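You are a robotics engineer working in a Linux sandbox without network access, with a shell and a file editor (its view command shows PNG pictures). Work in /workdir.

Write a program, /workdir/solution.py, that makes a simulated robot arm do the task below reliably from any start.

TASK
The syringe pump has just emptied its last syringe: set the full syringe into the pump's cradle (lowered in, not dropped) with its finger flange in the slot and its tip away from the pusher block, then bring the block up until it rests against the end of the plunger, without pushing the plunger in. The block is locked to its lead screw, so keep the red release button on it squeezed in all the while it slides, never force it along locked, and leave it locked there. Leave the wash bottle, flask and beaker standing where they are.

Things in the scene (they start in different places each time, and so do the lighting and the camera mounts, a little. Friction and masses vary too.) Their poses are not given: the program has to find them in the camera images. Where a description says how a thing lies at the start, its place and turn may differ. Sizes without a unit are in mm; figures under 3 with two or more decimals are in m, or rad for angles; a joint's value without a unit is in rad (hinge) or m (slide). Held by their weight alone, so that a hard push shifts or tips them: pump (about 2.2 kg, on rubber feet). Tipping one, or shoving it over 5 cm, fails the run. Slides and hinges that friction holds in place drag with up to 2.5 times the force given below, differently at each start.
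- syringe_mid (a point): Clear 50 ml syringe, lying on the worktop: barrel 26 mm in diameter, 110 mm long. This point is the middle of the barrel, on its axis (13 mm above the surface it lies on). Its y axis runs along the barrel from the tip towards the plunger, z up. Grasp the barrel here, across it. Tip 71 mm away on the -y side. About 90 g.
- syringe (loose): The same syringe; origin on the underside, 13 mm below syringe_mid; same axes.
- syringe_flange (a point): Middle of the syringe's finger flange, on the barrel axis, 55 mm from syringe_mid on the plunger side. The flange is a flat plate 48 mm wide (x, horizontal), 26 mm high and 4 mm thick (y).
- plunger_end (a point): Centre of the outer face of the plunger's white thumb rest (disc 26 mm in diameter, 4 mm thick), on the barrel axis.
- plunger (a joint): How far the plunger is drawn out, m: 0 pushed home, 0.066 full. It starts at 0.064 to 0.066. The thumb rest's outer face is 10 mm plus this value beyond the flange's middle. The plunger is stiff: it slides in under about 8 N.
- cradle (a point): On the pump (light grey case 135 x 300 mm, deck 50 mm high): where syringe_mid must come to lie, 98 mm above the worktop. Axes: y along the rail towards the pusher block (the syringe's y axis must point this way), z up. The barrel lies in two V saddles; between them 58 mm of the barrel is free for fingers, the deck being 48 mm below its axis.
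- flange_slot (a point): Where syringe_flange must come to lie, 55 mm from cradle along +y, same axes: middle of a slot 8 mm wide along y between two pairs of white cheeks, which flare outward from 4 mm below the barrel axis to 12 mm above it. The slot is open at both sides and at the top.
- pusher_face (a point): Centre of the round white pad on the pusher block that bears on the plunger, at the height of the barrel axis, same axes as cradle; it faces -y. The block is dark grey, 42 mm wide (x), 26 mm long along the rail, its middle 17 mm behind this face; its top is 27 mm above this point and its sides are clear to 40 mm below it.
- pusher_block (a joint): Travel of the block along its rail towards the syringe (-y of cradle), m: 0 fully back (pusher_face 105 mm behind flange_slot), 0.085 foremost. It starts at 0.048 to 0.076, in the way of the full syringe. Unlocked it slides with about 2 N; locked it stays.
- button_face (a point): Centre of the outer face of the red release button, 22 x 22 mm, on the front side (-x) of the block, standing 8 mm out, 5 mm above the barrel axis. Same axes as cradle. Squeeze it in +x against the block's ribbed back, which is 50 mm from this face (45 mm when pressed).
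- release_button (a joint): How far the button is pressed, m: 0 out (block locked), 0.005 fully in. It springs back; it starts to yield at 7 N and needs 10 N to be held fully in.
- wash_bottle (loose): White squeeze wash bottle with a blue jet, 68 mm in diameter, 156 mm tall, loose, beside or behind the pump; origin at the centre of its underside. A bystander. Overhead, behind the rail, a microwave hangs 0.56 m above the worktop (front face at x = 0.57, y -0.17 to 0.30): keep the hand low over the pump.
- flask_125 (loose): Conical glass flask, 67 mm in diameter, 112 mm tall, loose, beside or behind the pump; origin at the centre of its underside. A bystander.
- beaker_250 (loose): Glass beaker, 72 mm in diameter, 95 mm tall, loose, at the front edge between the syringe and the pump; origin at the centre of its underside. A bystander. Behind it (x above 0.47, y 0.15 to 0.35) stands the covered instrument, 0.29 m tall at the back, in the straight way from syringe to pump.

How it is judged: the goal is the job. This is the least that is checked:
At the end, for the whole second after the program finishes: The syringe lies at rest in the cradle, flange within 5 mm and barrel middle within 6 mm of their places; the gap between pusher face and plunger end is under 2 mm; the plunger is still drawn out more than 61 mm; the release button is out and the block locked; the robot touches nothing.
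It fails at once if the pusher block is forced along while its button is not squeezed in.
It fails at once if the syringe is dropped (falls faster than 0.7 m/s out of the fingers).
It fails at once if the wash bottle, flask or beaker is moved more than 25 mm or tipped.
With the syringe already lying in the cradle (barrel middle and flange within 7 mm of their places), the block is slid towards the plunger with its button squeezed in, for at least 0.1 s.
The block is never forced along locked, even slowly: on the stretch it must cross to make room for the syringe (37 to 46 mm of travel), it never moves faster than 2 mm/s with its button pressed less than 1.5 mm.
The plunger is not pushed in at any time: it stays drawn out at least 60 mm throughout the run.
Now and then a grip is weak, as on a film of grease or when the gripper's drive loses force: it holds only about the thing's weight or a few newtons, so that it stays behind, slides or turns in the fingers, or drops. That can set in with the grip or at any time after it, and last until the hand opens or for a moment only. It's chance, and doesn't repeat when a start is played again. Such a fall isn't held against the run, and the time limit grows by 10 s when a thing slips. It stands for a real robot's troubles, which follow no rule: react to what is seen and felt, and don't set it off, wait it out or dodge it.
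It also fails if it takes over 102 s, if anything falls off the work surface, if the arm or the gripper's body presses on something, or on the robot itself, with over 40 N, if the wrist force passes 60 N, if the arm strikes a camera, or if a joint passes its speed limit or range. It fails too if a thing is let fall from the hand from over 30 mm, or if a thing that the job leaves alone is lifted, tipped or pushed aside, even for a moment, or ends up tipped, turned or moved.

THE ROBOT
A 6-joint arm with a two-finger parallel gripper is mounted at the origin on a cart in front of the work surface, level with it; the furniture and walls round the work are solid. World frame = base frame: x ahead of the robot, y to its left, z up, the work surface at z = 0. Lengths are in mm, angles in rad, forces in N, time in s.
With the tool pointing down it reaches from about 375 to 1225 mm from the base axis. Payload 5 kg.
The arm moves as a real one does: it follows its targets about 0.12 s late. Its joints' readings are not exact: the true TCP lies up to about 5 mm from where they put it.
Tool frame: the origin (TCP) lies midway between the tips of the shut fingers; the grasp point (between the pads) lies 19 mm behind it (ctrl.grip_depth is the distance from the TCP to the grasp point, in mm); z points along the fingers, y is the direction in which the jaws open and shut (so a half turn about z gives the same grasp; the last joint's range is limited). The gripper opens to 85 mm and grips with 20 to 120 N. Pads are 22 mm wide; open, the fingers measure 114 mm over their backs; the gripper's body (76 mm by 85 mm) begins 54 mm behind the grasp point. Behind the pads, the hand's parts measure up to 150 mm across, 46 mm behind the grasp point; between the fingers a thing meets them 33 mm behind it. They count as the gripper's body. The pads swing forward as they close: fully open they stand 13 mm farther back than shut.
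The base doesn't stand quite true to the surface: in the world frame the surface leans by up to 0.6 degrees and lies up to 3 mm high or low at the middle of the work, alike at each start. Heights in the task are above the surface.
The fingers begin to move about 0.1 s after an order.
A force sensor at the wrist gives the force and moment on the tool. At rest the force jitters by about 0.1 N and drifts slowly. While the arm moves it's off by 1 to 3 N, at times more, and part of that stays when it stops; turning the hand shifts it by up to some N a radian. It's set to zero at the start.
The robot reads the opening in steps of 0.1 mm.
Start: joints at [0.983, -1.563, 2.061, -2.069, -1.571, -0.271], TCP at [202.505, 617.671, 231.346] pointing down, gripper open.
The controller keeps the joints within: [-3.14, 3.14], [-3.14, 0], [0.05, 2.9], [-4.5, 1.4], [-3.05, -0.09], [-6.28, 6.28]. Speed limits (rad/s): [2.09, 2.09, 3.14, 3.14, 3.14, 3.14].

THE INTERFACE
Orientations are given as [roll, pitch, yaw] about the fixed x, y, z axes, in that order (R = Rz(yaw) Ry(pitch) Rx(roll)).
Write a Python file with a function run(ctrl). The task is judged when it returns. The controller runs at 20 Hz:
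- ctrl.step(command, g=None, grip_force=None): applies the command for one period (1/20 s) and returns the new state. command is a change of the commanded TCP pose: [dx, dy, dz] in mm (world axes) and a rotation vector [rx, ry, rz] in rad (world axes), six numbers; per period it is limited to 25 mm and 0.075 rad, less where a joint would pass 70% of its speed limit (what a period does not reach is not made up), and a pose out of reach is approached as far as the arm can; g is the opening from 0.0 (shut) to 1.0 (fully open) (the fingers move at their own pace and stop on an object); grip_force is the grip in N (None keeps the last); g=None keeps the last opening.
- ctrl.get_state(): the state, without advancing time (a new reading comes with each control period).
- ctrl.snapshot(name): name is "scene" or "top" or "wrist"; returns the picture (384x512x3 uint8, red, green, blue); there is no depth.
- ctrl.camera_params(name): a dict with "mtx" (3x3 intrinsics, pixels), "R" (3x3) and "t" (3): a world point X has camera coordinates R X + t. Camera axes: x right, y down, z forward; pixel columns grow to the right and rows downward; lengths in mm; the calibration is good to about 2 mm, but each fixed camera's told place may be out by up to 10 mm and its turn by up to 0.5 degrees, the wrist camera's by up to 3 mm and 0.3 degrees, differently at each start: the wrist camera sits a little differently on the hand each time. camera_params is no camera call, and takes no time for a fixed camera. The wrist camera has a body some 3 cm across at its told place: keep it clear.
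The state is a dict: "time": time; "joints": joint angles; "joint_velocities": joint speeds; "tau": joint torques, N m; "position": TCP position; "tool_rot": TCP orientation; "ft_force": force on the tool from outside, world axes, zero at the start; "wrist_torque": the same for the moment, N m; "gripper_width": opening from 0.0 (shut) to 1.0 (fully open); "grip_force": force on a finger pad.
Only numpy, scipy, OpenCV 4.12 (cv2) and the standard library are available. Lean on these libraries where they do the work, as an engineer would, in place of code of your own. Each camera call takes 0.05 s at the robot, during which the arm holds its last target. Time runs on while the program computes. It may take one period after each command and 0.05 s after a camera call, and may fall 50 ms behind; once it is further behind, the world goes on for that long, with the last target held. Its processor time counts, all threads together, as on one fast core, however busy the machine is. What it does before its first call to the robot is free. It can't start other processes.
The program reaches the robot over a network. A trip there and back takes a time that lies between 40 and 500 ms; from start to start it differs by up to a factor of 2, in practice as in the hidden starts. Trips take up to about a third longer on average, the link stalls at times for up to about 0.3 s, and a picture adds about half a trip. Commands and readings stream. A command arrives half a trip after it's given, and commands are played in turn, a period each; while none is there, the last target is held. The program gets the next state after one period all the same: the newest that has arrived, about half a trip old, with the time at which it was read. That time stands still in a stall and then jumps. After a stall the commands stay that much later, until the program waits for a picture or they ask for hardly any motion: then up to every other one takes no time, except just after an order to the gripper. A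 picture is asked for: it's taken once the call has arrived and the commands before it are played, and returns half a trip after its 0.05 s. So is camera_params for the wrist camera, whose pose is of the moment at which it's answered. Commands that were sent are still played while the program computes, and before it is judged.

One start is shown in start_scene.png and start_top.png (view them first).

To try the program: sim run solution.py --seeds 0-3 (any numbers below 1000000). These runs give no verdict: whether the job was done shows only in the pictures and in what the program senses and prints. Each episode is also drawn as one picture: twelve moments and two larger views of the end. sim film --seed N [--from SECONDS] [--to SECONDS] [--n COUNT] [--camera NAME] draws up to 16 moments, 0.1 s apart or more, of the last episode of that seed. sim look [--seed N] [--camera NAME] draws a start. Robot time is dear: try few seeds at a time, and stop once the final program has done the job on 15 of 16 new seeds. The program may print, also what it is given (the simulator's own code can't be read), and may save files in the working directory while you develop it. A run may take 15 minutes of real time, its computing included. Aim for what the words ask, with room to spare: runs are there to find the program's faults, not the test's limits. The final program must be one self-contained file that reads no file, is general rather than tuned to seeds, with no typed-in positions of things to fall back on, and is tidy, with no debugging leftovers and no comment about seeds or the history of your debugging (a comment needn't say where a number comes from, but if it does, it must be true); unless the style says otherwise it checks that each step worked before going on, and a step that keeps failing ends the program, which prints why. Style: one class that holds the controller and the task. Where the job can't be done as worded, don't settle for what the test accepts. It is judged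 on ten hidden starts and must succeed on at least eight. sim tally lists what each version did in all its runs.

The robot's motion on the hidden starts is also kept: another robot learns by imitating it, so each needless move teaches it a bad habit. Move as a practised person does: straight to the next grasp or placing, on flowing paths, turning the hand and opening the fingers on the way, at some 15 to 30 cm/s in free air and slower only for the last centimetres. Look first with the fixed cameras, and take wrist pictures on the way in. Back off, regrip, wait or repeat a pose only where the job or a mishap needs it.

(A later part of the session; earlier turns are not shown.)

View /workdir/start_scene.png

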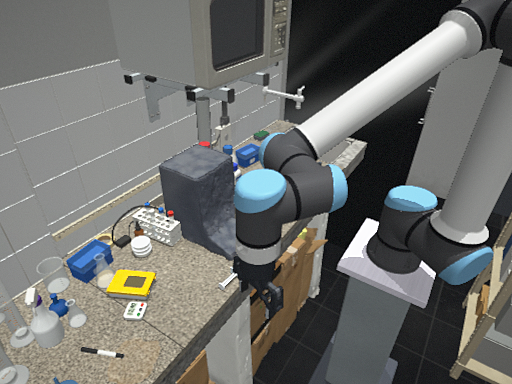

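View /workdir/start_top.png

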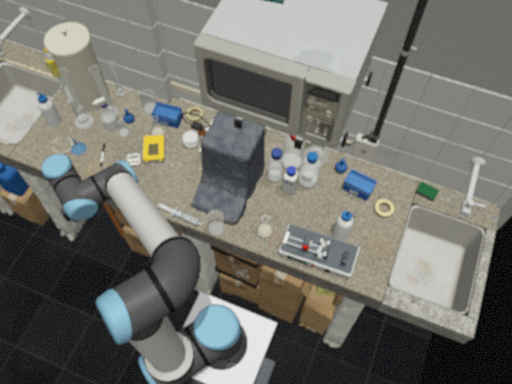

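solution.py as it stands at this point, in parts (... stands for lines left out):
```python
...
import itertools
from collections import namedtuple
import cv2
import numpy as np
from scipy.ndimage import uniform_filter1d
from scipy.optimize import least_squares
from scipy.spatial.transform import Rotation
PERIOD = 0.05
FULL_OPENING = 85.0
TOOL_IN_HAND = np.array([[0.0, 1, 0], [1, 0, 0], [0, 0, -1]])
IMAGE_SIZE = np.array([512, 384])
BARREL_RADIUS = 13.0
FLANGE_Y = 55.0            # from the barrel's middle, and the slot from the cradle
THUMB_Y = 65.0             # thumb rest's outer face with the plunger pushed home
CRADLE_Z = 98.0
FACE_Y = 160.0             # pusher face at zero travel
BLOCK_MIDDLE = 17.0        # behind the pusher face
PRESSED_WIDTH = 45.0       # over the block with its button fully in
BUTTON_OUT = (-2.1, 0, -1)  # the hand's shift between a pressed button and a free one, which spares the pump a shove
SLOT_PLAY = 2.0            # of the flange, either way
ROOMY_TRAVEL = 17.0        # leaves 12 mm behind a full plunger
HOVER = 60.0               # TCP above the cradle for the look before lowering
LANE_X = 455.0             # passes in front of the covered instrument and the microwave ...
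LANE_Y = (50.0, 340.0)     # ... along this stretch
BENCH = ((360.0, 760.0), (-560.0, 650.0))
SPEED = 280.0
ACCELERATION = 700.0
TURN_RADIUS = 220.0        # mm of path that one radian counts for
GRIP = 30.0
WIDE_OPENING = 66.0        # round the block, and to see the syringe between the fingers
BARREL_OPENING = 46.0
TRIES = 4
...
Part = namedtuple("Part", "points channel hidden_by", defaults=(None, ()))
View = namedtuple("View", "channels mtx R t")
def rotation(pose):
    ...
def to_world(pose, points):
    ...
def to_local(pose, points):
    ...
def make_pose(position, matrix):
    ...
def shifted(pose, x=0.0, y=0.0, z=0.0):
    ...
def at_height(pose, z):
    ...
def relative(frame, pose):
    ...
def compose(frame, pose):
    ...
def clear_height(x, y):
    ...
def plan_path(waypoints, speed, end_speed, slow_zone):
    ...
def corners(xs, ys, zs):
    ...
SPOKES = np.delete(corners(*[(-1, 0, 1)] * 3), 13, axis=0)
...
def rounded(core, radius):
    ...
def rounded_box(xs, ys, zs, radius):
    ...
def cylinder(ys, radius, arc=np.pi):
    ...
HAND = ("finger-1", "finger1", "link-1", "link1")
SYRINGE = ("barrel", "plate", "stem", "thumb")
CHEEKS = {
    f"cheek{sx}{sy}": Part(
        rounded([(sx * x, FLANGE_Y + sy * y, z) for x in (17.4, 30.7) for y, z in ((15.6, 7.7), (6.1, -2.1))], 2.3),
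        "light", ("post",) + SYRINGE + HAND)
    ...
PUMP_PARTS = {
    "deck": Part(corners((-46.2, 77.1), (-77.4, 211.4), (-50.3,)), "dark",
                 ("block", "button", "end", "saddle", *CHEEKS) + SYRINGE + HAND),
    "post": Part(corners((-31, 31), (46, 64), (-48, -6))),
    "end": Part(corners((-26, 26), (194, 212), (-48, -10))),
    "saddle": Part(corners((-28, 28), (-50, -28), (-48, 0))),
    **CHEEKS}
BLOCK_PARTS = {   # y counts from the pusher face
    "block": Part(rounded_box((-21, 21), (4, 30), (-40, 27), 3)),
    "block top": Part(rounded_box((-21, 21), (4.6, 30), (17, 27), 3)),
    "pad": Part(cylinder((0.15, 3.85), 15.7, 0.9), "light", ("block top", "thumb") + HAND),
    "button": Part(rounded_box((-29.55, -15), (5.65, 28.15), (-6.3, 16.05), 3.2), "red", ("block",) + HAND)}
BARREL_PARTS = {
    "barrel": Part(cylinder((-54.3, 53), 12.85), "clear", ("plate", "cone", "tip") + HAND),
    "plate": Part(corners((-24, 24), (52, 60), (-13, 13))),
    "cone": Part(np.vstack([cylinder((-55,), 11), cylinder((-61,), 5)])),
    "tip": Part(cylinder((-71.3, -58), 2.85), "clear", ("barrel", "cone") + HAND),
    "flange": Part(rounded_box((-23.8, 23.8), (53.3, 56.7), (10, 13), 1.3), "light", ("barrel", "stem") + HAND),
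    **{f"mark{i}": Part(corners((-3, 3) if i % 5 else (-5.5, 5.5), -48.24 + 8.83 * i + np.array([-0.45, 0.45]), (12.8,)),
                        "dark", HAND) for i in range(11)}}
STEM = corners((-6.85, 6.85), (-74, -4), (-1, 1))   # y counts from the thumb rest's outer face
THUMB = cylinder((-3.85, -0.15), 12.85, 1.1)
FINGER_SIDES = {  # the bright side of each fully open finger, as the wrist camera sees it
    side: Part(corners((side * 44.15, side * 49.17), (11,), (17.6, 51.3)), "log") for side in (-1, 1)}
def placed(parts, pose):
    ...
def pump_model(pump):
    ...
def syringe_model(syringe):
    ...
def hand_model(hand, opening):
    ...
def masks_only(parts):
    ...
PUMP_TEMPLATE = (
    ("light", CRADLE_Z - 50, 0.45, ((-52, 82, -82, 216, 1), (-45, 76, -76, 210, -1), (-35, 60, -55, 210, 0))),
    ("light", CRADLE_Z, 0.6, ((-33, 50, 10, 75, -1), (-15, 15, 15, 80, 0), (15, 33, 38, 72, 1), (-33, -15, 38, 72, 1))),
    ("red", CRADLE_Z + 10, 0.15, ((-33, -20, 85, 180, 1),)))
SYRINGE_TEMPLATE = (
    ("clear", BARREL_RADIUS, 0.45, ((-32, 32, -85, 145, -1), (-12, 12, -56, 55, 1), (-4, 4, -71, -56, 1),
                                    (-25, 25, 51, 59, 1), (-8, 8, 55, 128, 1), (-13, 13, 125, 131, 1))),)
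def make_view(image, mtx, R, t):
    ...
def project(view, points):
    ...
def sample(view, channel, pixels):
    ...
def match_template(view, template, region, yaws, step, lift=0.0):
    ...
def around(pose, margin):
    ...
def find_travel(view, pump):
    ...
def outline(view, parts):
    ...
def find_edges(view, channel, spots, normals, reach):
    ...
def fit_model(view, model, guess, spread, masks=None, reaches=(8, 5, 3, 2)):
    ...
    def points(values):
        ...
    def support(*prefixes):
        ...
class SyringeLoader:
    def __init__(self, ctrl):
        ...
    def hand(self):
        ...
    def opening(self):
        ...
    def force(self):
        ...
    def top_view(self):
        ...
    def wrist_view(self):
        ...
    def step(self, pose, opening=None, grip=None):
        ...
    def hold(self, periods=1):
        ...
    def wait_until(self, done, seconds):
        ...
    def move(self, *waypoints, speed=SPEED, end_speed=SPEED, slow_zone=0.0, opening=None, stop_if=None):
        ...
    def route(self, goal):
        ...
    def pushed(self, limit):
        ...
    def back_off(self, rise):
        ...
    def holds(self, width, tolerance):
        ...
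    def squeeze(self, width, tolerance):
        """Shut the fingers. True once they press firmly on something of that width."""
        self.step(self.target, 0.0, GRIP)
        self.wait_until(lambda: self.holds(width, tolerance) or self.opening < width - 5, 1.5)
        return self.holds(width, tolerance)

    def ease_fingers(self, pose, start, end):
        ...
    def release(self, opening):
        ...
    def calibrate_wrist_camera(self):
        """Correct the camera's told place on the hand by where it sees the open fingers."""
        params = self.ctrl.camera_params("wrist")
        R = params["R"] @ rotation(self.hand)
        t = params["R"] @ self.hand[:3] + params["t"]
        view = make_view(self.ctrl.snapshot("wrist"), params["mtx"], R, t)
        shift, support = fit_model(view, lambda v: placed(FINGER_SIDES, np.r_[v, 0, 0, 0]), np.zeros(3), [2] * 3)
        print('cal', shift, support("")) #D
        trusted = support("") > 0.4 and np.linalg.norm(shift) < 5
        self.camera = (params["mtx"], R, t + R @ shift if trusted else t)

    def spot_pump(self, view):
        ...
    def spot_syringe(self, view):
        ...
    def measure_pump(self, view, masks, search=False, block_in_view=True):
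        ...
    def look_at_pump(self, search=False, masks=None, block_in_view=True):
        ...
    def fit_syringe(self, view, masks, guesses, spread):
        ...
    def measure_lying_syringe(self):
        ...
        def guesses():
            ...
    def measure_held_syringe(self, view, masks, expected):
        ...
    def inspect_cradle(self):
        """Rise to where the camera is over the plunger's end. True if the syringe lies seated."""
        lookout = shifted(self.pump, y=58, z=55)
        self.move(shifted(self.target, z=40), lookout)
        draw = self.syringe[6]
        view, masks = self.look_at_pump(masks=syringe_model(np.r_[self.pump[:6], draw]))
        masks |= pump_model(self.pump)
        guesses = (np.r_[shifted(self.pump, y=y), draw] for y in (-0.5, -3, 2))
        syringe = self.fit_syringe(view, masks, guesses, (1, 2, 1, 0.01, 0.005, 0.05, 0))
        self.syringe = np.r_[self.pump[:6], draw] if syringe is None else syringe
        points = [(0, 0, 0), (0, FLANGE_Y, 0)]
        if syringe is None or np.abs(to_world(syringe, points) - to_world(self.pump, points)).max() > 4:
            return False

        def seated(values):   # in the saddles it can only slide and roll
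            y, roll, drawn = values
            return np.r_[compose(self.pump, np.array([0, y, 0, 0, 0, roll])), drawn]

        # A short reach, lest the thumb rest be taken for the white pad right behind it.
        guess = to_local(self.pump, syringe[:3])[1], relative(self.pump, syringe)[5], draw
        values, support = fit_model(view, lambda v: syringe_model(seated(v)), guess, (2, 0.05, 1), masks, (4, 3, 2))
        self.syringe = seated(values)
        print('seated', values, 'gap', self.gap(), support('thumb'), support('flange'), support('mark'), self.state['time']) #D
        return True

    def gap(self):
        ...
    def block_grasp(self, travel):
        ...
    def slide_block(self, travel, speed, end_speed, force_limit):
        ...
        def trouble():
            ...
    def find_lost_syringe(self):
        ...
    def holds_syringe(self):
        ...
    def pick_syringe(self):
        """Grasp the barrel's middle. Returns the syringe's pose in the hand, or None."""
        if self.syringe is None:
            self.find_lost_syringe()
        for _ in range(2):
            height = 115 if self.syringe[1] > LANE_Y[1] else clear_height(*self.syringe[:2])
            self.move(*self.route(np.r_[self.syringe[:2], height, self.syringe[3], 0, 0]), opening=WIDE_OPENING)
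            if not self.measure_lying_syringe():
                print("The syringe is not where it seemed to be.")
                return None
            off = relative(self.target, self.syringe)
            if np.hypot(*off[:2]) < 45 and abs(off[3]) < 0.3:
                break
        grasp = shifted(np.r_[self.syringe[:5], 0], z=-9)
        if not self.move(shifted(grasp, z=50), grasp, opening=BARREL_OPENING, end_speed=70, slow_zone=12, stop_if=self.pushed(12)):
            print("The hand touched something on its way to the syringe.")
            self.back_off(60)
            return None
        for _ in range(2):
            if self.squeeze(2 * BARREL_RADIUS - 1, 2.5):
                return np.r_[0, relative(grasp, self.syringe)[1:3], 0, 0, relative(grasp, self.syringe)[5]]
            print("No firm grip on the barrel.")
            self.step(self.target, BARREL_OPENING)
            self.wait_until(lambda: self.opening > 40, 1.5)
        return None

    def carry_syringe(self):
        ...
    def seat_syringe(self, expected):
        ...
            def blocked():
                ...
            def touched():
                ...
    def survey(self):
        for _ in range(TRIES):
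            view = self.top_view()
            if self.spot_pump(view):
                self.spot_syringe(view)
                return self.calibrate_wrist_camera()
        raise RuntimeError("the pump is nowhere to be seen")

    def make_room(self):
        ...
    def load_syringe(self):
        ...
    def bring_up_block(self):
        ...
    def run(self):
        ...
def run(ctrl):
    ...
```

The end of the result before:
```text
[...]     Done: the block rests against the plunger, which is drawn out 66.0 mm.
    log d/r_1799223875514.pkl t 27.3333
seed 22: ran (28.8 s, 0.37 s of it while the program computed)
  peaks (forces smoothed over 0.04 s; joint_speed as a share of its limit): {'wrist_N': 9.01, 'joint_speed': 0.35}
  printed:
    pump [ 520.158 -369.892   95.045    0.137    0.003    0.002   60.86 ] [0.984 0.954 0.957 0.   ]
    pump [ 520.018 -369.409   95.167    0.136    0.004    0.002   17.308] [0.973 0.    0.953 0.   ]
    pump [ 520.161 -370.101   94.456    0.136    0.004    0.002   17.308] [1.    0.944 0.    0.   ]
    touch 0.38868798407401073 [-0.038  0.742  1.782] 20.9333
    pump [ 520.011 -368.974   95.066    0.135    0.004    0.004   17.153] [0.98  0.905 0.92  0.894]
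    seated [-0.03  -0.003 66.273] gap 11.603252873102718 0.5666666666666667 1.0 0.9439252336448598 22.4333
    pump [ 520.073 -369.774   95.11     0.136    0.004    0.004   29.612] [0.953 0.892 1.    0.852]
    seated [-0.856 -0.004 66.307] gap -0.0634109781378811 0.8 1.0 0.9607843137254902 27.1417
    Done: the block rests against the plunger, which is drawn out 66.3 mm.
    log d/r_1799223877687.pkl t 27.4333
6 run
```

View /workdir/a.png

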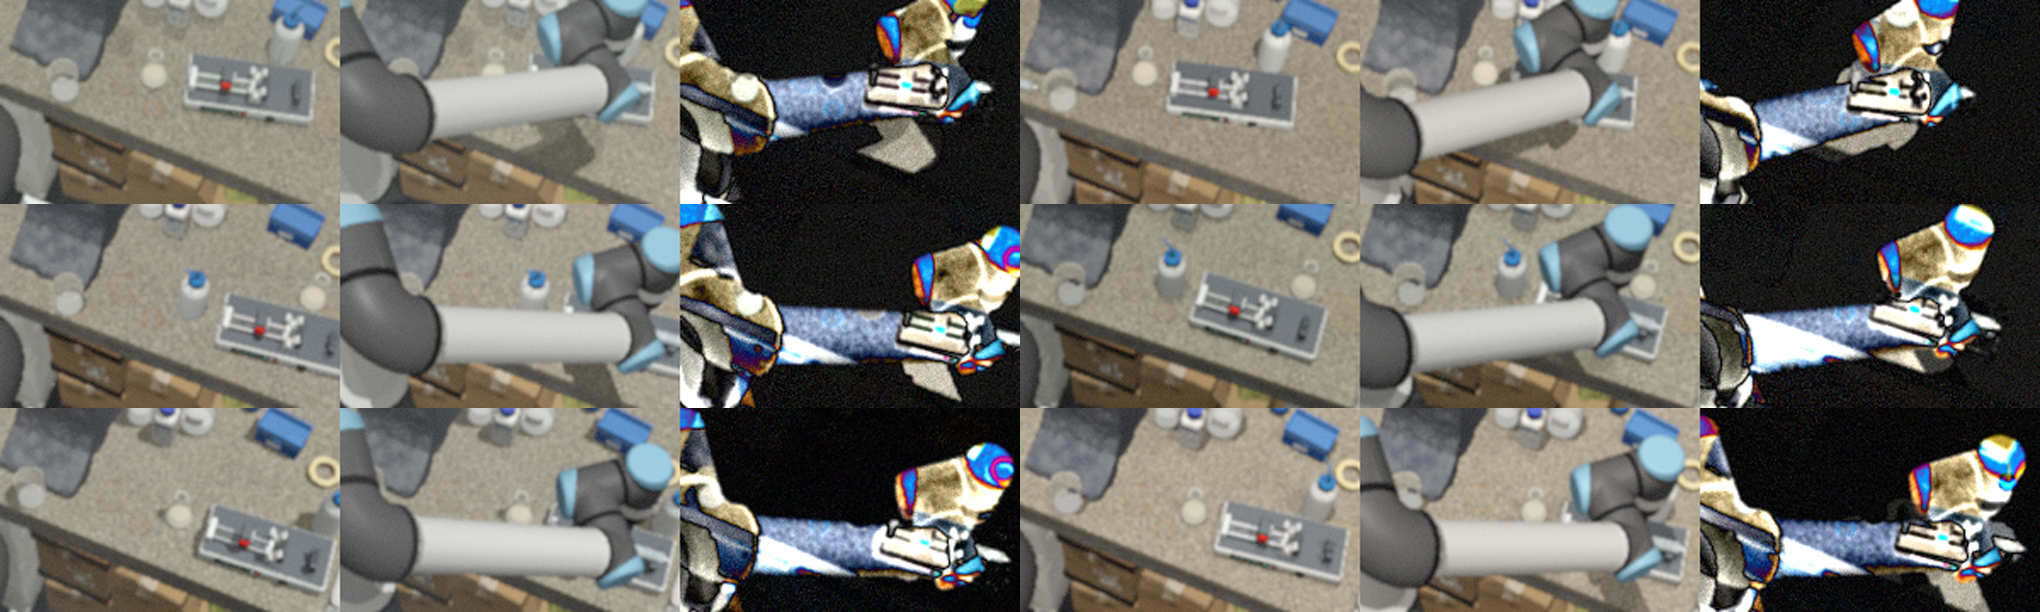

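```bash
cd /workdir; cp solution.py work_debug.py; python3 - <<'E'
s=open('solution.py').read()
s=''.join(l for l in s.splitlines(True) if not l.rstrip().endswith('#D'))
def R(a,b):
    global s
    assert a in s,a
    s=s.replace(a,b)
R("values, support = fit_model(view, lambda v: syringe_model(seated","values, _ = fit_model(view, lambda v: syringe_model(seated")
R('''        self.wait_until(lambda: self.holds(width, tolerance) or self.opening < width - 5, 1.5)
        return self.holds(width, tolerance)''','''        self.wait_until(lambda: self.opening < width + tolerance, 1.5)
        return self.wait_until(lambda: self.holds(width, tolerance), 0.45)''')
R('''        shift, support = fit_model(view, lambda v: placed(FINGER_SIDES, np.r_[v, 0, 0, 0]), np.zeros(3), [2] * 3)
''','''        shift, support = fit_model(view, lambda v: placed(FINGER_SIDES, np.r_[v, 0, 0, 0]), (0, 0, 0), (2, 2, 2),
                                   reaches=(12, 8, 4, 2))
''')
R("np.linalg.norm(shift) < 5","np.linalg.norm(shift) < 6")
R('''                return np.r_[0, relative(grasp, self.syringe)[1:3], 0, 0, relative(grasp, self.syringe)[5]]''','''                return relative(grasp, self.syringe)''')
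R("return self.calibrate_wrist_camera()","self.calibrate_wrist_camera()\n                return")
open('solution.py','w').write(s)
E
cat solution.py; awk 'length>120' solution.py; python3 -m pyflakes solution.py 2>&1 | head
```

```text
"""Load a full syringe into a syringe pump and bring the pusher block up to its plunger.

Units are mm, rad, N and s. A pose is [x, y, z, yaw, pitch, roll]: turns about z, then the
body's own x and y. Pump, syringe and hand share one convention: y along the barrel towards
the plunger, z up. The hand's origin is the TCP, its jaws move along x, and its camera is on
the +y side. A pump's or syringe's pose has a seventh entry: block travel or plunger draw.
"""
import itertools
from collections import namedtuple

import cv2
import numpy as np
from scipy.ndimage import uniform_filter1d
from scipy.optimize import least_squares
from scipy.spatial.transform import Rotation

PERIOD = 0.05
FULL_OPENING = 85.0
TOOL_IN_HAND = np.array([[0.0, 1, 0], [1, 0, 0], [0, 0, -1]])
IMAGE_SIZE = np.array([512, 384])

BARREL_RADIUS = 13.0
FLANGE_Y = 55.0            # from the barrel's middle, and the slot from the cradle
THUMB_Y = 65.0             # thumb rest's outer face with the plunger pushed home
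CRADLE_Z = 98.0
FACE_Y = 160.0             # pusher face at zero travel
BLOCK_MIDDLE = 17.0        # behind the pusher face
PRESSED_WIDTH = 45.0       # over the block with its button fully in
BUTTON_OUT = (-2.1, 0, -1)  # the hand's shift between a pressed button and a free one, which spares the pump a shove
SLOT_PLAY = 2.0            # of the flange, either way
ROOMY_TRAVEL = 17.0        # leaves 12 mm behind a full plunger

HOVER = 60.0               # TCP above the cradle for the look before lowering
LANE_X = 455.0             # passes in front of the covered instrument and the microwave ...
LANE_Y = (50.0, 340.0)     # ... along this stretch
BENCH = ((360.0, 760.0), (-560.0, 650.0))

SPEED = 280.0
ACCELERATION = 700.0
TURN_RADIUS = 220.0        # mm of path that one radian counts for
GRIP = 30.0
WIDE_OPENING = 66.0        # round the block, and to see the syringe between the fingers
BARREL_OPENING = 46.0
TRIES = 4

# A convex piece of a model. Its outline is sought in the picture as a fall of `channel` from
# inside to outside, except where the pieces named in `hidden_by` cover or adjoin it.
Part = namedtuple("Part", "points channel hidden_by", defaults=(None, ()))
View = namedtuple("View", "channels mtx R t")


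# ---------------------------------------------------------------- geometry

def rotation(pose):
    return Rotation.from_euler("ZXY", pose[3:6]).as_matrix()


def to_world(pose, points):
    return np.asarray(points, float) @ rotation(pose).T + pose[:3]


def to_local(pose, points):
    return (np.asarray(points, float) - pose[:3]) @ rotation(pose)


def make_pose(position, matrix):
    return np.r_[position, Rotation.from_matrix(matrix).as_euler("ZXY")]


def shifted(pose, x=0.0, y=0.0, z=0.0):
    """The pose moved along its own axes."""
    return np.r_[to_world(pose, (x, y, z)), pose[3:6]]


def at_height(pose, z):
    return np.r_[pose[:2], z, pose[3:6]]


def relative(frame, pose):
    return make_pose(to_local(frame, pose[:3]), rotation(frame).T @ rotation(pose))


def compose(frame, pose):
    return make_pose(to_world(frame, pose[:3]), rotation(frame) @ rotation(pose))


def clear_height(x, y):
    """A TCP height that clears the beaker and, on the pump's side, the wash bottle's jet, while the
    wrist stays below the microwave and its brackets."""
    above = np.interp(y, (LANE_Y[0], LANE_Y[1], LANE_Y[1] + 60), (225, 165, 140))
    below = np.interp(y, (-130, -70), (208, 165))
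    return np.interp(x, (470, 505), (above, min(above, below)))


def plan_path(waypoints, speed, end_speed, slow_zone):
    """One pose per period along the waypoints, with corners rounded and a gentle arrival."""
    weight = np.r_[1, 1, 1, [TURN_RADIUS] * 3]
    knots = np.array(waypoints) * weight
    knots = knots[np.r_[True, np.linalg.norm(np.diff(knots, axis=0), axis=1) > 1e-3]]
    if len(knots) < 2:
        return knots / weight
    u = np.linspace(0, 1, 30)[:, None]
    curve = [knots[:1]]
    for before, corner, after in zip(knots, knots[1:], knots[2:]):
        a, b = (leg * min(0.49, 60 / np.linalg.norm(leg)) for leg in (before - corner, after - corner))
        curve.append(corner + (1 - u) ** 2 * a + u ** 2 * b)
    curve = np.vstack(curve + [knots[-1:]])
    along = np.r_[0, np.cumsum(np.linalg.norm(np.diff(curve, axis=0), axis=1))]
    s, ds = np.linspace(0, along[-1], int(along[-1]) + 12, retstep=True)
    curve = np.column_stack([np.interp(s, along, c) for c in curve.T])

    bend = np.linalg.norm(np.gradient(np.gradient(curve, ds, axis=0), ds, axis=0), axis=1)
    limit = np.minimum(speed, np.sqrt(ACCELERATION / (bend + 1e-9)))
    limit[s >= s[-1] - slow_zone] = min(end_speed, speed)
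    limit[[0, -1]] = 0
    gain = 2 * ACCELERATION * s
    forward = np.minimum.accumulate(limit ** 2 - gain) + gain
    backward = np.minimum.accumulate((limit ** 2 + gain)[::-1])[::-1] - gain
    v = np.sqrt(np.minimum(forward, backward).clip(0))
    times = np.r_[0, np.cumsum(2 * ds / (v[1:] + v[:-1]))]
    timed = np.interp(np.arange(0, times[-1] + 2 * PERIOD, PERIOD), times, s)
    timed = uniform_filter1d(timed, 3, mode="nearest")
    return np.column_stack([np.interp(timed, s, c) for c in curve.T]) / weight


# ---------------------------------------------------------------- models

def corners(xs, ys, zs):
    return np.array(list(itertools.product(xs, ys, zs)), float)


SPOKES = np.delete(corners(*[(-1, 0, 1)] * 3), 13, axis=0)
SPOKES /= np.linalg.norm(SPOKES, axis=1, keepdims=True)


def rounded(core, radius):
    return (np.asarray(core, float)[:, None] + radius * SPOKES).reshape(-1, 3)


def rounded_box(xs, ys, zs, radius):
    return rounded(corners(*[(lo + radius, hi - radius) for lo, hi in (xs, ys, zs)]), radius)


def cylinder(ys, radius, arc=np.pi):
    """A cylinder along y, or only the band within `arc` of its top."""
    return np.array([(radius * np.sin(a), y, radius * np.cos(a)) for y in ys for a in np.linspace(-arc, arc, 33)])


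HAND = ("finger-1", "finger1", "link-1", "link1")
SYRINGE = ("barrel", "plate", "stem", "thumb")
CHEEKS = {
    f"cheek{sx}{sy}": Part(
        rounded([(sx * x, FLANGE_Y + sy * y, z) for x in (17.4, 30.7) for y, z in ((15.6, 7.7), (6.1, -2.1))], 2.3),
        "light", ("post",) + SYRINGE + HAND)
    for sx in (-1, 1) for sy in (-1, 1)}
PUMP_PARTS = {
    "deck": Part(corners((-46.2, 77.1), (-77.4, 211.4), (-50.3,)), "dark",
                 ("block", "button", "end", "saddle", *CHEEKS) + SYRINGE + HAND),
    "post": Part(corners((-31, 31), (46, 64), (-48, -6))),
    "end": Part(corners((-26, 26), (194, 212), (-48, -10))),
    "saddle": Part(corners((-28, 28), (-50, -28), (-48, 0))),
    **CHEEKS}
BLOCK_PARTS = {   # y counts from the pusher face
    "block": Part(rounded_box((-21, 21), (4, 30), (-40, 27), 3)),
    "block top": Part(rounded_box((-21, 21), (4.6, 30), (17, 27), 3)),
    "pad": Part(cylinder((0.15, 3.85), 15.7, 0.9), "light", ("block top", "thumb") + HAND),
    "button": Part(rounded_box((-29.55, -15), (5.65, 28.15), (-6.3, 16.05), 3.2), "red", ("block",) + HAND)}
BARREL_PARTS = {
    "barrel": Part(cylinder((-54.3, 53), 12.85), "clear", ("plate", "cone", "tip") + HAND),
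    "plate": Part(corners((-24, 24), (52, 60), (-13, 13))),
    "cone": Part(np.vstack([cylinder((-55,), 11), cylinder((-61,), 5)])),
    "tip": Part(cylinder((-71.3, -58), 2.85), "clear", ("barrel", "cone") + HAND),
    "flange": Part(rounded_box((-23.8, 23.8), (53.3, 56.7), (10, 13), 1.3), "light", ("barrel", "stem") + HAND),
    **{f"mark{i}": Part(corners((-3, 3) if i % 5 else (-5.5, 5.5), -48.24 + 8.83 * i + np.array([-0.45, 0.45]), (12.8,)),
                        "dark", HAND) for i in range(11)}}
STEM = corners((-6.85, 6.85), (-74, -4), (-1, 1))   # y counts from the thumb rest's outer face
THUMB = cylinder((-3.85, -0.15), 12.85, 1.1)
FINGER_SIDES = {  # the bright side of each fully open finger, as the wrist camera sees it
    side: Part(corners((side * 44.15, side * 49.17), (11,), (17.6, 51.3)), "log") for side in (-1, 1)}


def placed(parts, pose):
    matrix = rotation(pose)
    return {name: part._replace(points=part.points @ matrix.T + pose[:3]) for name, part in parts.items()}


def pump_model(pump):
    return placed(PUMP_PARTS, pump) | placed(BLOCK_PARTS, shifted(pump, y=FACE_Y - pump[6]))


def syringe_model(syringe):
    end = (0, THUMB_Y + syringe[6], 0)
    plunger = {"stem": Part(STEM + end, "light", ("plate", "thumb") + HAND),
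               "thumb": Part(THUMB + end, "light", ("stem", "pad", "block top") + HAND)}
    return placed(BARREL_PARTS | plunger, syringe)


def hand_model(hand, opening):
    half, rise = opening / 2, 13 * (opening / FULL_OPENING) ** 2.5
    parts = {}
    for side in (-1, 1):
        finger = corners((side * half, side * (half + 8)), (-9, 11.5), (rise + 3, rise + 38))
        link = np.vstack([corners((side * (half + 7), side * (half + 13)), (-8, 8), (rise + 14,)),
                          corners((side * (half + 6), side * (half + 42)), (-14, 14), (rise + 46,)),
                          corners((side * (half - 3), side * (half + 42)), (-14, 14), (rise + 65,))])
        parts |= {f"finger{side}": Part(finger), f"link{side}": Part(link)}
    return placed(parts, hand)


def masks_only(parts):
    return {name: Part(part.points) for name, part in parts.items()}


# Templates for the coarse search: layers of (channel, height, full contrast, plan view), where a
# plan view is rectangles (x0, x1, y0, y1, sign) painted in order: +1 narrow and bright, -1 plain.
PUMP_TEMPLATE = (
    ("light", CRADLE_Z - 50, 0.45, ((-52, 82, -82, 216, 1), (-45, 76, -76, 210, -1), (-35, 60, -55, 210, 0))),
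    ("light", CRADLE_Z, 0.6, ((-33, 50, 10, 75, -1), (-15, 15, 15, 80, 0), (15, 33, 38, 72, 1), (-33, -15, 38, 72, 1))),
    ("red", CRADLE_Z + 10, 0.15, ((-33, -20, 85, 180, 1),)))
SYRINGE_TEMPLATE = (
    ("clear", BARREL_RADIUS, 0.45, ((-32, 32, -85, 145, -1), (-12, 12, -56, 55, 1), (-4, 4, -71, -56, 1),
                                    (-25, 25, 51, 59, 1), (-8, 8, 55, 128, 1), (-13, 13, 125, 131, 1))),)


# ---------------------------------------------------------------- vision

def make_view(image, mtx, R, t):
    red, green, blue = cv2.split(image.astype(np.float32))
    channels = {"light": red / 130, "dark": -red / 130, "log": np.log(red + 10),
                "red": (1.2 * (red - green) / (red + green + 20)), "clear": (blue - 0.6 * red) / 60}
    return View(channels, np.asarray(mtx), np.asarray(R), np.asarray(t))


def project(view, points):
    pixels = (points @ view.R.T + view.t) @ view.mtx.T
    return pixels[..., :2] / pixels[..., 2:]


def sample(view, channel, pixels):
    return cv2.remap(view.channels[channel], pixels.astype(np.float32), None, cv2.INTER_LINEAR,
                     borderMode=cv2.BORDER_REPLICATE)


def match_template(view, template, region, yaws, step, lift=0.0):
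    """The best [x, y, yaw] of a template's origin within a region of the bench, and its score."""
    reach = int(max(np.abs(np.array(plan)[:, :4]).max() for *_, plan in template) / step) + 4
    xs, ys = (lo + step * np.arange(-reach, int((hi - lo) / step) + reach + 1) for lo, hi in region)
    x, y = np.meshgrid(*[step * np.arange(-reach, reach + 1)] * 2)
    layers = []
    for channel, height, contrast, plan in template:
        ground = np.dstack(np.meshgrid(xs, ys) + (np.full((len(ys), len(xs)), height + lift),))
        kernel = np.zeros(x.shape, np.float32)
        for x0, x1, y0, y1, sign in plan:
            kernel[(x0 <= x) & (x <= x1) & (y0 <= y) & (y <= y1)] = sign
        for signed in (kernel > 0, kernel < 0):
            kernel[signed] /= max(signed.sum(), 1)
        picture = cv2.GaussianBlur(sample(view, channel, project(view, ground)), (0, 0), 0.6)
        narrow = cv2.morphologyEx(picture, cv2.MORPH_TOPHAT, np.ones((int(44 / step) | 1,) * 2, np.uint8))
        layers.append((np.minimum(narrow / contrast, 1), kernel))
    found = []
    for yaw in yaws:
        turn = cv2.getRotationMatrix2D((reach, reach), -np.degrees(yaw), 1)
        scores = sum(cv2.matchTemplate(picture, cv2.warpAffine(kernel, turn, kernel.shape), cv2.TM_CCORR)
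                     for picture, kernel in layers)
        _, score, _, (column, row) = cv2.minMaxLoc(scores)
        found.append((score, xs[column + reach], ys[row + reach], yaw))
    score, *place = max(found)
    return np.array(place), score


def around(pose, margin):
    return [(c - margin, c + margin) for c in pose[:2]]


def find_travel(view, pump):
    """The block's travel, from where along the rail the button's red begins and ends."""
    travels = np.arange(-5.0, 91.0)
    strip = corners((-28.5, -27, -25.5), BLOCK_MIDDLE + np.arange(-19.5, 20), (14,))
    sign = np.where(np.abs(strip[:, 1] - BLOCK_MIDDLE) < 11, 1, -1)
    points = strip + np.outer(FACE_Y - travels, (0, 1, 0))[:, None]
    return travels[np.argmax(sample(view, "red", project(view, to_world(pump, points))) @ sign)]


def outline(view, parts):
    """Points along the parts' visible outlines: their part, the two model points they lie
    between, the share of the way between these, their pixel and their outward normal."""
    pixels = project(view, np.vstack([part.points for part in parts.values()]))
    ends = np.cumsum([0] + [len(part.points) for part in parts.values()])
    hulls = {name: lo + cv2.convexHull(pixels[lo:hi].astype(np.float32), returnPoints=False)[:, 0]
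             for name, lo, hi in zip(parts, ends, ends[1:])}
    covers, found = {}, []
    for name, part in parts.items():
        if part.channel is None:
            continue
        if part.hidden_by not in covers:
            cover = covers[part.hidden_by] = np.zeros(IMAGE_SIZE[::-1], np.uint8)
            for other in set(part.hidden_by) & set(parts):
                polygon = np.round(pixels[hulls[other]].clip(-5000, 5000) * 8).astype(np.int32)
                cv2.fillConvexPoly(cover, polygon, 1, shift=3)
                cv2.polylines(cover, [polygon], True, 1, 2, shift=3)
        a, b = hulls[name], np.roll(hulls[name], -1)
        side = pixels[b] - pixels[a]
        length = np.linalg.norm(side, axis=1) + 1e-9
        along = np.r_[0, np.cumsum(length)]
        s = np.arange(1.0, min(along[-1], 5000), 2.5)
        i = np.searchsorted(along, s) - 1
        share = ((s - along[i]) / length[i])[:, None]
        spot = pixels[a[i]] + share * side[i]
        normal = side[i, ::-1] * (1, -1) / length[i, None]
        column, row = np.round(spot).astype(int).clip(0, IMAGE_SIZE - 1).T
        seen = ((spot > 4) & (spot < IMAGE_SIZE - 5)).all(axis=1) & (covers[part.hidden_by][row, column] == 0)
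        found.append([v[seen] for v in (np.full(len(s), name), a[i], b[i], share, spot, normal)])
    return [np.concatenate(v) for v in zip(*found)]


def find_edges(view, channel, spots, normals, reach):
    """Offset along each normal to the steepest fall of the channel, or NaN where there is none."""
    s = np.arange(-reach - 1, reach + 1.1, 0.5)
    lines = spots[:, None] + s[:, None] * normals[:, None]
< truncated lines 320-474 >
...ef ease_fingers(self, pose, start, end):
        """Change the opening evenly while the hand makes a small shift."""
        origin = self.target
        for share in np.linspace(0, 1, 6)[1:]:
            self.step(origin + share * (pose - origin), start + share * (end - start), GRIP)

    def release(self, opening):
        self.step(self.target, opening)
        self.hold(3)

    # ------------------------------------------------------------ finding things

    def calibrate_wrist_camera(self):
        """Correct the camera's told place on the hand by where it sees the open fingers."""
        params = self.ctrl.camera_params("wrist")
        R = params["R"] @ rotation(self.hand)
        t = params["R"] @ self.hand[:3] + params["t"]
        view = make_view(self.ctrl.snapshot("wrist"), params["mtx"], R, t)
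        shift, support = fit_model(view, lambda v: placed(FINGER_SIDES, np.r_[v, 0, 0, 0]), (0, 0, 0), (2, 2, 2),
                                   reaches=(12, 8, 4, 2))
        trusted = support("") > 0.4 and np.linalg.norm(shift) < 6
        self.camera = (params["mtx"], R, t + R @ shift if trusted else t)

    def spot_pump(self, view):
        (x, y, yaw), score = match_template(view, PUMP_TEMPLATE, BENCH, np.radians(np.arange(-40, 41, 4)), 5.0)
        self.pump = np.array([x, y, CRADLE_Z, yaw, 0, 0, 0])
        self.pump[6] = find_travel(view, self.pump)
        return score > 0.7

    def spot_syringe(self, view):
        (x, y, yaw), score = match_template(view, SYRINGE_TEMPLATE, BENCH, np.radians(np.arange(-180, 180, 5)), 4.0)
        self.syringe = np.array([x, y, BARREL_RADIUS, yaw, 0, 0, 65]) if score > 0.58 else None

    def measure_pump(self, view, masks, search=False, block_in_view=True):
        guess = self.pump.copy()
        if search:
            yaws = guess[3] + np.radians(np.arange(-6, 6.1, 1.5))
            guess[[0, 1, 3]], _ = match_template(view, PUMP_TEMPLATE, around(guess, 40), yaws, 2.0)
        if block_in_view:
            guess[6] = find_travel(view, guess)
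        height, tilt = (3, 0.002) if search else (0.3, 0.0005)
        pump, support = fit_model(view, pump_model, guess, (3, 3, height, 0.03, tilt, tilt, 3 * block_in_view), masks)
        if support("deck") < 0.6 or support("button" if block_in_view else "cheek") < 0.35:
            return False
        self.pump = pump
        return True

    def look_at_pump(self, search=False, masks=None, block_in_view=True):
        """Measure the pump from where the hand is. Returns the picture and the hand in it."""
        for attempt in range(TRIES):
            view, hand = self.wrist_view()
            if self.measure_pump(view, hand | (masks or {}), search or attempt > 0, block_in_view):
                return view, hand
        raise RuntimeError("the wrist camera cannot make out the pump")

    def fit_syringe(self, view, masks, guesses, spread):
        """The syringe's pose from the first guess that fits well, else from the best, else None."""
        best, best_quality = None, 0.52
        for guess in guesses:
            syringe, support = fit_model(view, syringe_model, guess, spread, masks, (6, 4, 3, 2))
            quality = np.mean([support("barrel", "stem"), support("flange", "thumb"), support("mark")])
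            if quality > best_quality and support("flange") > 0.25:
                best, best_quality = syringe, quality
            if best_quality > 0.76:
                break
        return best

    def measure_lying_syringe(self):
        view, hand = self.wrist_view()

        def guesses():
            near = np.radians(np.arange(-10, 10.1, 2))
            searches = [(near, 45, 1.5, self.syringe[2] - BARREL_RADIUS)]
            searches += [(np.radians(np.arange(-180, 180, 4)), 120, 3.0, lift) for lift in (0, 30, 60, 90)]
            for turns, margin, step, lift in searches:
                (x, y, yaw), _ = match_template(view, SYRINGE_TEMPLATE, around(self.syringe, margin),
                                                self.syringe[3] + turns, step, lift)
                yield np.r_[x, y, BARREL_RADIUS + lift, np.angle(np.exp(1j * yaw)), 0, 0, self.syringe[6]]
            yield self.syringe

        self.syringe = self.fit_syringe(view, hand, guesses(), (3, 3, 3, 0.03, 0.005, 0.02, 0))
        return self.syringe is not None

    def measure_held_syringe(self, view, masks, expected):
        """The syringe's pose in the hand, in which it may have slid or turned."""
        slips = [(y, pitch) for y in (0, -7, 7) for pitch in np.radians((0, -10, 10, -20, 20, -30, 30, -40, 40))]
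        guesses = (np.r_[compose(self.hand, expected + (0, y, 0, 0, pitch, 0)), self.syringe[6]] for y, pitch in slips)
        syringe = self.fit_syringe(view, masks, guesses, (2, 3, 3, 0.02, 0.05, 0.05, 0))
        return None if syringe is None else relative(self.hand, syringe)

    def inspect_cradle(self):
        """Rise to where the camera is over the plunger's end. True if the syringe lies seated."""
        lookout = shifted(self.pump, y=58, z=55)
        self.move(shifted(self.target, z=40), lookout)
        draw = self.syringe[6]
        view, masks = self.look_at_pump(masks=syringe_model(np.r_[self.pump[:6], draw]))
        masks |= pump_model(self.pump)
        guesses = (np.r_[shifted(self.pump, y=y), draw] for y in (-0.5, -3, 2))
        syringe = self.fit_syringe(view, masks, guesses, (1, 2, 1, 0.01, 0.005, 0.05, 0))
        self.syringe = np.r_[self.pump[:6], draw] if syringe is None else syringe
        points = [(0, 0, 0), (0, FLANGE_Y, 0)]
        if syringe is None or np.abs(to_world(syringe, points) - to_world(self.pump, points)).max() > 4:
            return False

        def seated(values):   # in the saddles it can only slide and roll
            y, roll, drawn = values
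            return np.r_[compose(self.pump, np.array([0, y, 0, 0, 0, roll])), drawn]

        # A short reach, lest the thumb rest be taken for the white pad right behind it.
        guess = to_local(self.pump, syringe[:3])[1], relative(self.pump, syringe)[5], draw
        values, _ = fit_model(view, lambda v: syringe_model(seated(v)), guess, (2, 0.05, 1), masks, (4, 3, 2))
        self.syringe = seated(values)
        return True

    def gap(self):
        plunger_end = to_world(self.syringe, (0, THUMB_Y + self.syringe[6], 0))
        return FACE_Y - self.pump[6] - to_local(self.pump, plunger_end)[1]

    # ------------------------------------------------------------ the pusher block

    def block_grasp(self, travel):
        """The hand with its pads centred on the pressed button and on the block's back."""
        return shifted(self.pump, -1.8, FACE_Y - travel + BLOCK_MIDDLE, -14.0)

    def slide_block(self, travel, speed, end_speed, force_limit):
        """Squeeze the button, slide the block, let it lock. Stops sliding if the squeeze slackens or
        the block resists; the caller looks how far it got."""
        rail, rest = rotation(self.pump)[:, 1], self.force
        pressed = self.block_grasp(self.pump[6])
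        grasp = shifted(pressed, *BUTTON_OUT)
        above = [shifted(grasp, z=50)] if self.target[2] > grasp[2] + 30 else []
        if not self.move(*above, grasp, opening=WIDE_OPENING, end_speed=90, slow_zone=10, stop_if=self.pushed(15)):
            print("The hand touched something on its way to the block.")
            self.back_off(50)
            return

        def trouble():
            return not self.holds(PRESSED_WIDTH, 1.5) or abs((self.force - rest) @ rail) > force_limit

        self.step(self.target, 51.0, GRIP)
        self.hold(2)
        self.ease_fingers(pressed, 51.0, PRESSED_WIDTH - 1)
        if not self.squeeze(PRESSED_WIDTH, 1.5):
            print("The button is not squeezed in.")
        else:
            if not self.move(self.block_grasp(travel), speed=speed, end_speed=end_speed, slow_zone=3, stop_if=trouble):
                print("Stopped sliding: the squeeze slackened or the block resists.")
            self.hold(2)   # the arm lags, and the block must stand before it locks
        self.ease_fingers(shifted(self.target, *BUTTON_OUT), PRESSED_WIDTH, 53.0)
        self.release(WIDE_OPENING)

    # ------------------------------------------------------------ the syringe

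    def find_lost_syringe(self):
        """Look for the syringe from above, taking the arm out of the way if need be."""
        for y in (None, LANE_Y[0] - 300, LANE_Y[1] + 250):
            if y is not None:
                self.move(*self.route(np.array([LANE_X, y, clear_height(LANE_X, y), 0, 0, 0])))
            self.spot_syringe(self.top_view())
            if self.syringe is not None:
                return
        raise RuntimeError("the syringe is nowhere to be seen")

    def holds_syringe(self):
        return abs(self.opening - 2 * BARREL_RADIUS) < 4

    def pick_syringe(self):
        """Grasp the barrel's middle. Returns the syringe's pose in the hand, or None."""
        if self.syringe is None:
            self.find_lost_syringe()
        for _ in range(2):
            height = 115 if self.syringe[1] > LANE_Y[1] else clear_height(*self.syringe[:2])
            self.move(*self.route(np.r_[self.syringe[:2], height, self.syringe[3], 0, 0]), opening=WIDE_OPENING)
            if not self.measure_lying_syringe():
                print("The syringe is not where it seemed to be.")
                return None
            off = relative(self.target, self.syringe)
            if np.hypot(*off[:2]) < 45 and abs(off[3]) < 0.3:
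                break
        grasp = shifted(np.r_[self.syringe[:5], 0], z=-9)
        if not self.move(shifted(grasp, z=50), grasp, opening=BARREL_OPENING, end_speed=70, slow_zone=12, stop_if=self.pushed(12)):
            print("The hand touched something on its way to the syringe.")
            self.back_off(60)
            return None
        for _ in range(2):
            if self.squeeze(2 * BARREL_RADIUS - 1, 2.5):
                return relative(grasp, self.syringe)
            print("No firm grip on the barrel.")
            self.step(self.target, BARREL_OPENING)
            self.wait_until(lambda: self.opening > 40, 1.5)
        return None

    def carry_syringe(self):
        """Carry the syringe to above the cradle. False if it is lost on the way."""
        if self.move(*self.route(shifted(self.pump, z=HOVER)), stop_if=lambda: not self.holds_syringe()):
            return True
        print("The syringe slipped out of the fingers.")
        self.syringe = np.r_[self.hand[:2], BARREL_RADIUS, self.hand[3], 0, 0, self.syringe[6]]
        self.move(self.target + (0, 0, 10, 0, 0, 0))
        return False

    def seat_syringe(self, expected):
        """Lower the held syringe until the saddles bear it, and let go. False if it is lost first."""
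        for _ in range(TRIES):
            view, hand = self.wrist_view()
            if not self.holds_syringe():
                print("The syringe slipped out of the fingers.")
                self.syringe = np.r_[self.pump[:6], self.syringe[6]]
                return False
            held = self.measure_held_syringe(view, hand, expected)
            if held is None:
                continue
            expected = held
            syringe = syringe_model(np.r_[compose(self.hand, held), self.syringe[6]])
            if not any(self.measure_pump(view, hand | syringe, search, False) for search in (False, True)):
                continue
            seat = compose(shifted(self.pump, y=1.2), relative(np.r_[held[:5], 0], np.zeros(6)))
            rest = self.force

            def blocked():
                return np.linalg.norm(self.force - rest) > 8 and self.hand[2] > seat[2] + 3

            def touched():
                return blocked() or (self.force[2] - rest[2] > 1.5 and self.hand[2] <= seat[2] + 3)

            if self.move(at_height(seat, seat[2] + 28), at_height(seat, seat[2] + 1.5), end_speed=35, slow_zone=10,
                         stop_if=blocked):
                self.move(at_height(seat, seat[2] - 4), speed=2.0, stop_if=touched)
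            if not blocked():
                self.release(BARREL_OPENING)
                return True
            print("The syringe met something above its seat.")
            self.move(at_height(self.target, self.pump[2] + HOVER))
        raise RuntimeError("the syringe cannot be lowered into the cradle")

    # ------------------------------------------------------------ the task

    def survey(self):
        for _ in range(TRIES):
            view = self.top_view()
            if self.spot_pump(view):
                self.spot_syringe(view)
                self.calibrate_wrist_camera()
                return
        raise RuntimeError("the pump is nowhere to be seen")

    def make_room(self):
        grasp = self.block_grasp(self.pump[6])
        self.move(at_height(grasp, min(195, clear_height(*grasp[:2]))))
        self.look_at_pump(search=True)
        for _ in range(TRIES):
            self.slide_block(ROOMY_TRAVEL, speed=50, end_speed=50, force_limit=12)
            self.look_at_pump()
            if self.pump[6] < ROOMY_TRAVEL + 5:
                return
        raise RuntimeError("the block does not slide back")

    def load_syringe(self):
        for _ in range(TRIES):
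            held = self.pick_syringe()
            if held is not None and self.carry_syringe() and self.seat_syringe(held):
                if self.inspect_cradle():
                    return
                print("The syringe does not lie in its seat.")
        raise RuntimeError("the syringe does not get into the cradle")

    def bring_up_block(self):
        """Close the gap and go on by part of the flange's play in its slot: the block then rests
        against the plunger while the syringe is still free to give way."""
        for _ in range(TRIES):
            play = SLOT_PLAY + to_local(self.pump, self.syringe[:3])[1]
            travel = self.pump[6] + self.gap() + np.clip(0.5 * play, 0.3, 1.3)
            self.slide_block(travel, speed=30, end_speed=8, force_limit=8)
            if not self.inspect_cradle():
                raise RuntimeError("the syringe has left its seat")
            if self.syringe[6] < 62:
                raise RuntimeError("the plunger has been pushed in")
            if self.gap() < 0.8:
                return
        raise RuntimeError("the block does not come up to the plunger")

    def run(self):
        self.survey()
        self.make_room()
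        self.load_syringe()
        self.bring_up_block()
        print(f"Done: the block rests against the plunger, which is drawn out {self.syringe[6]:.1f} mm.")


def run(ctrl):
    try:
        SyringeLoader(ctrl).run()
    except RuntimeError as error:
        print(f"Stopped: {error}.")
    **{f"mark{i}": Part(corners((-3, 3) if i % 5 else (-5.5, 5.5), -48.24 + 8.83 * i + np.array([-0.45, 0.45]), (12.8,)),
        if not self.move(shifted(grasp, z=50), grasp, opening=BARREL_OPENING, end_speed=70, slow_zone=12, stop_if=self.pushed(12)):
```

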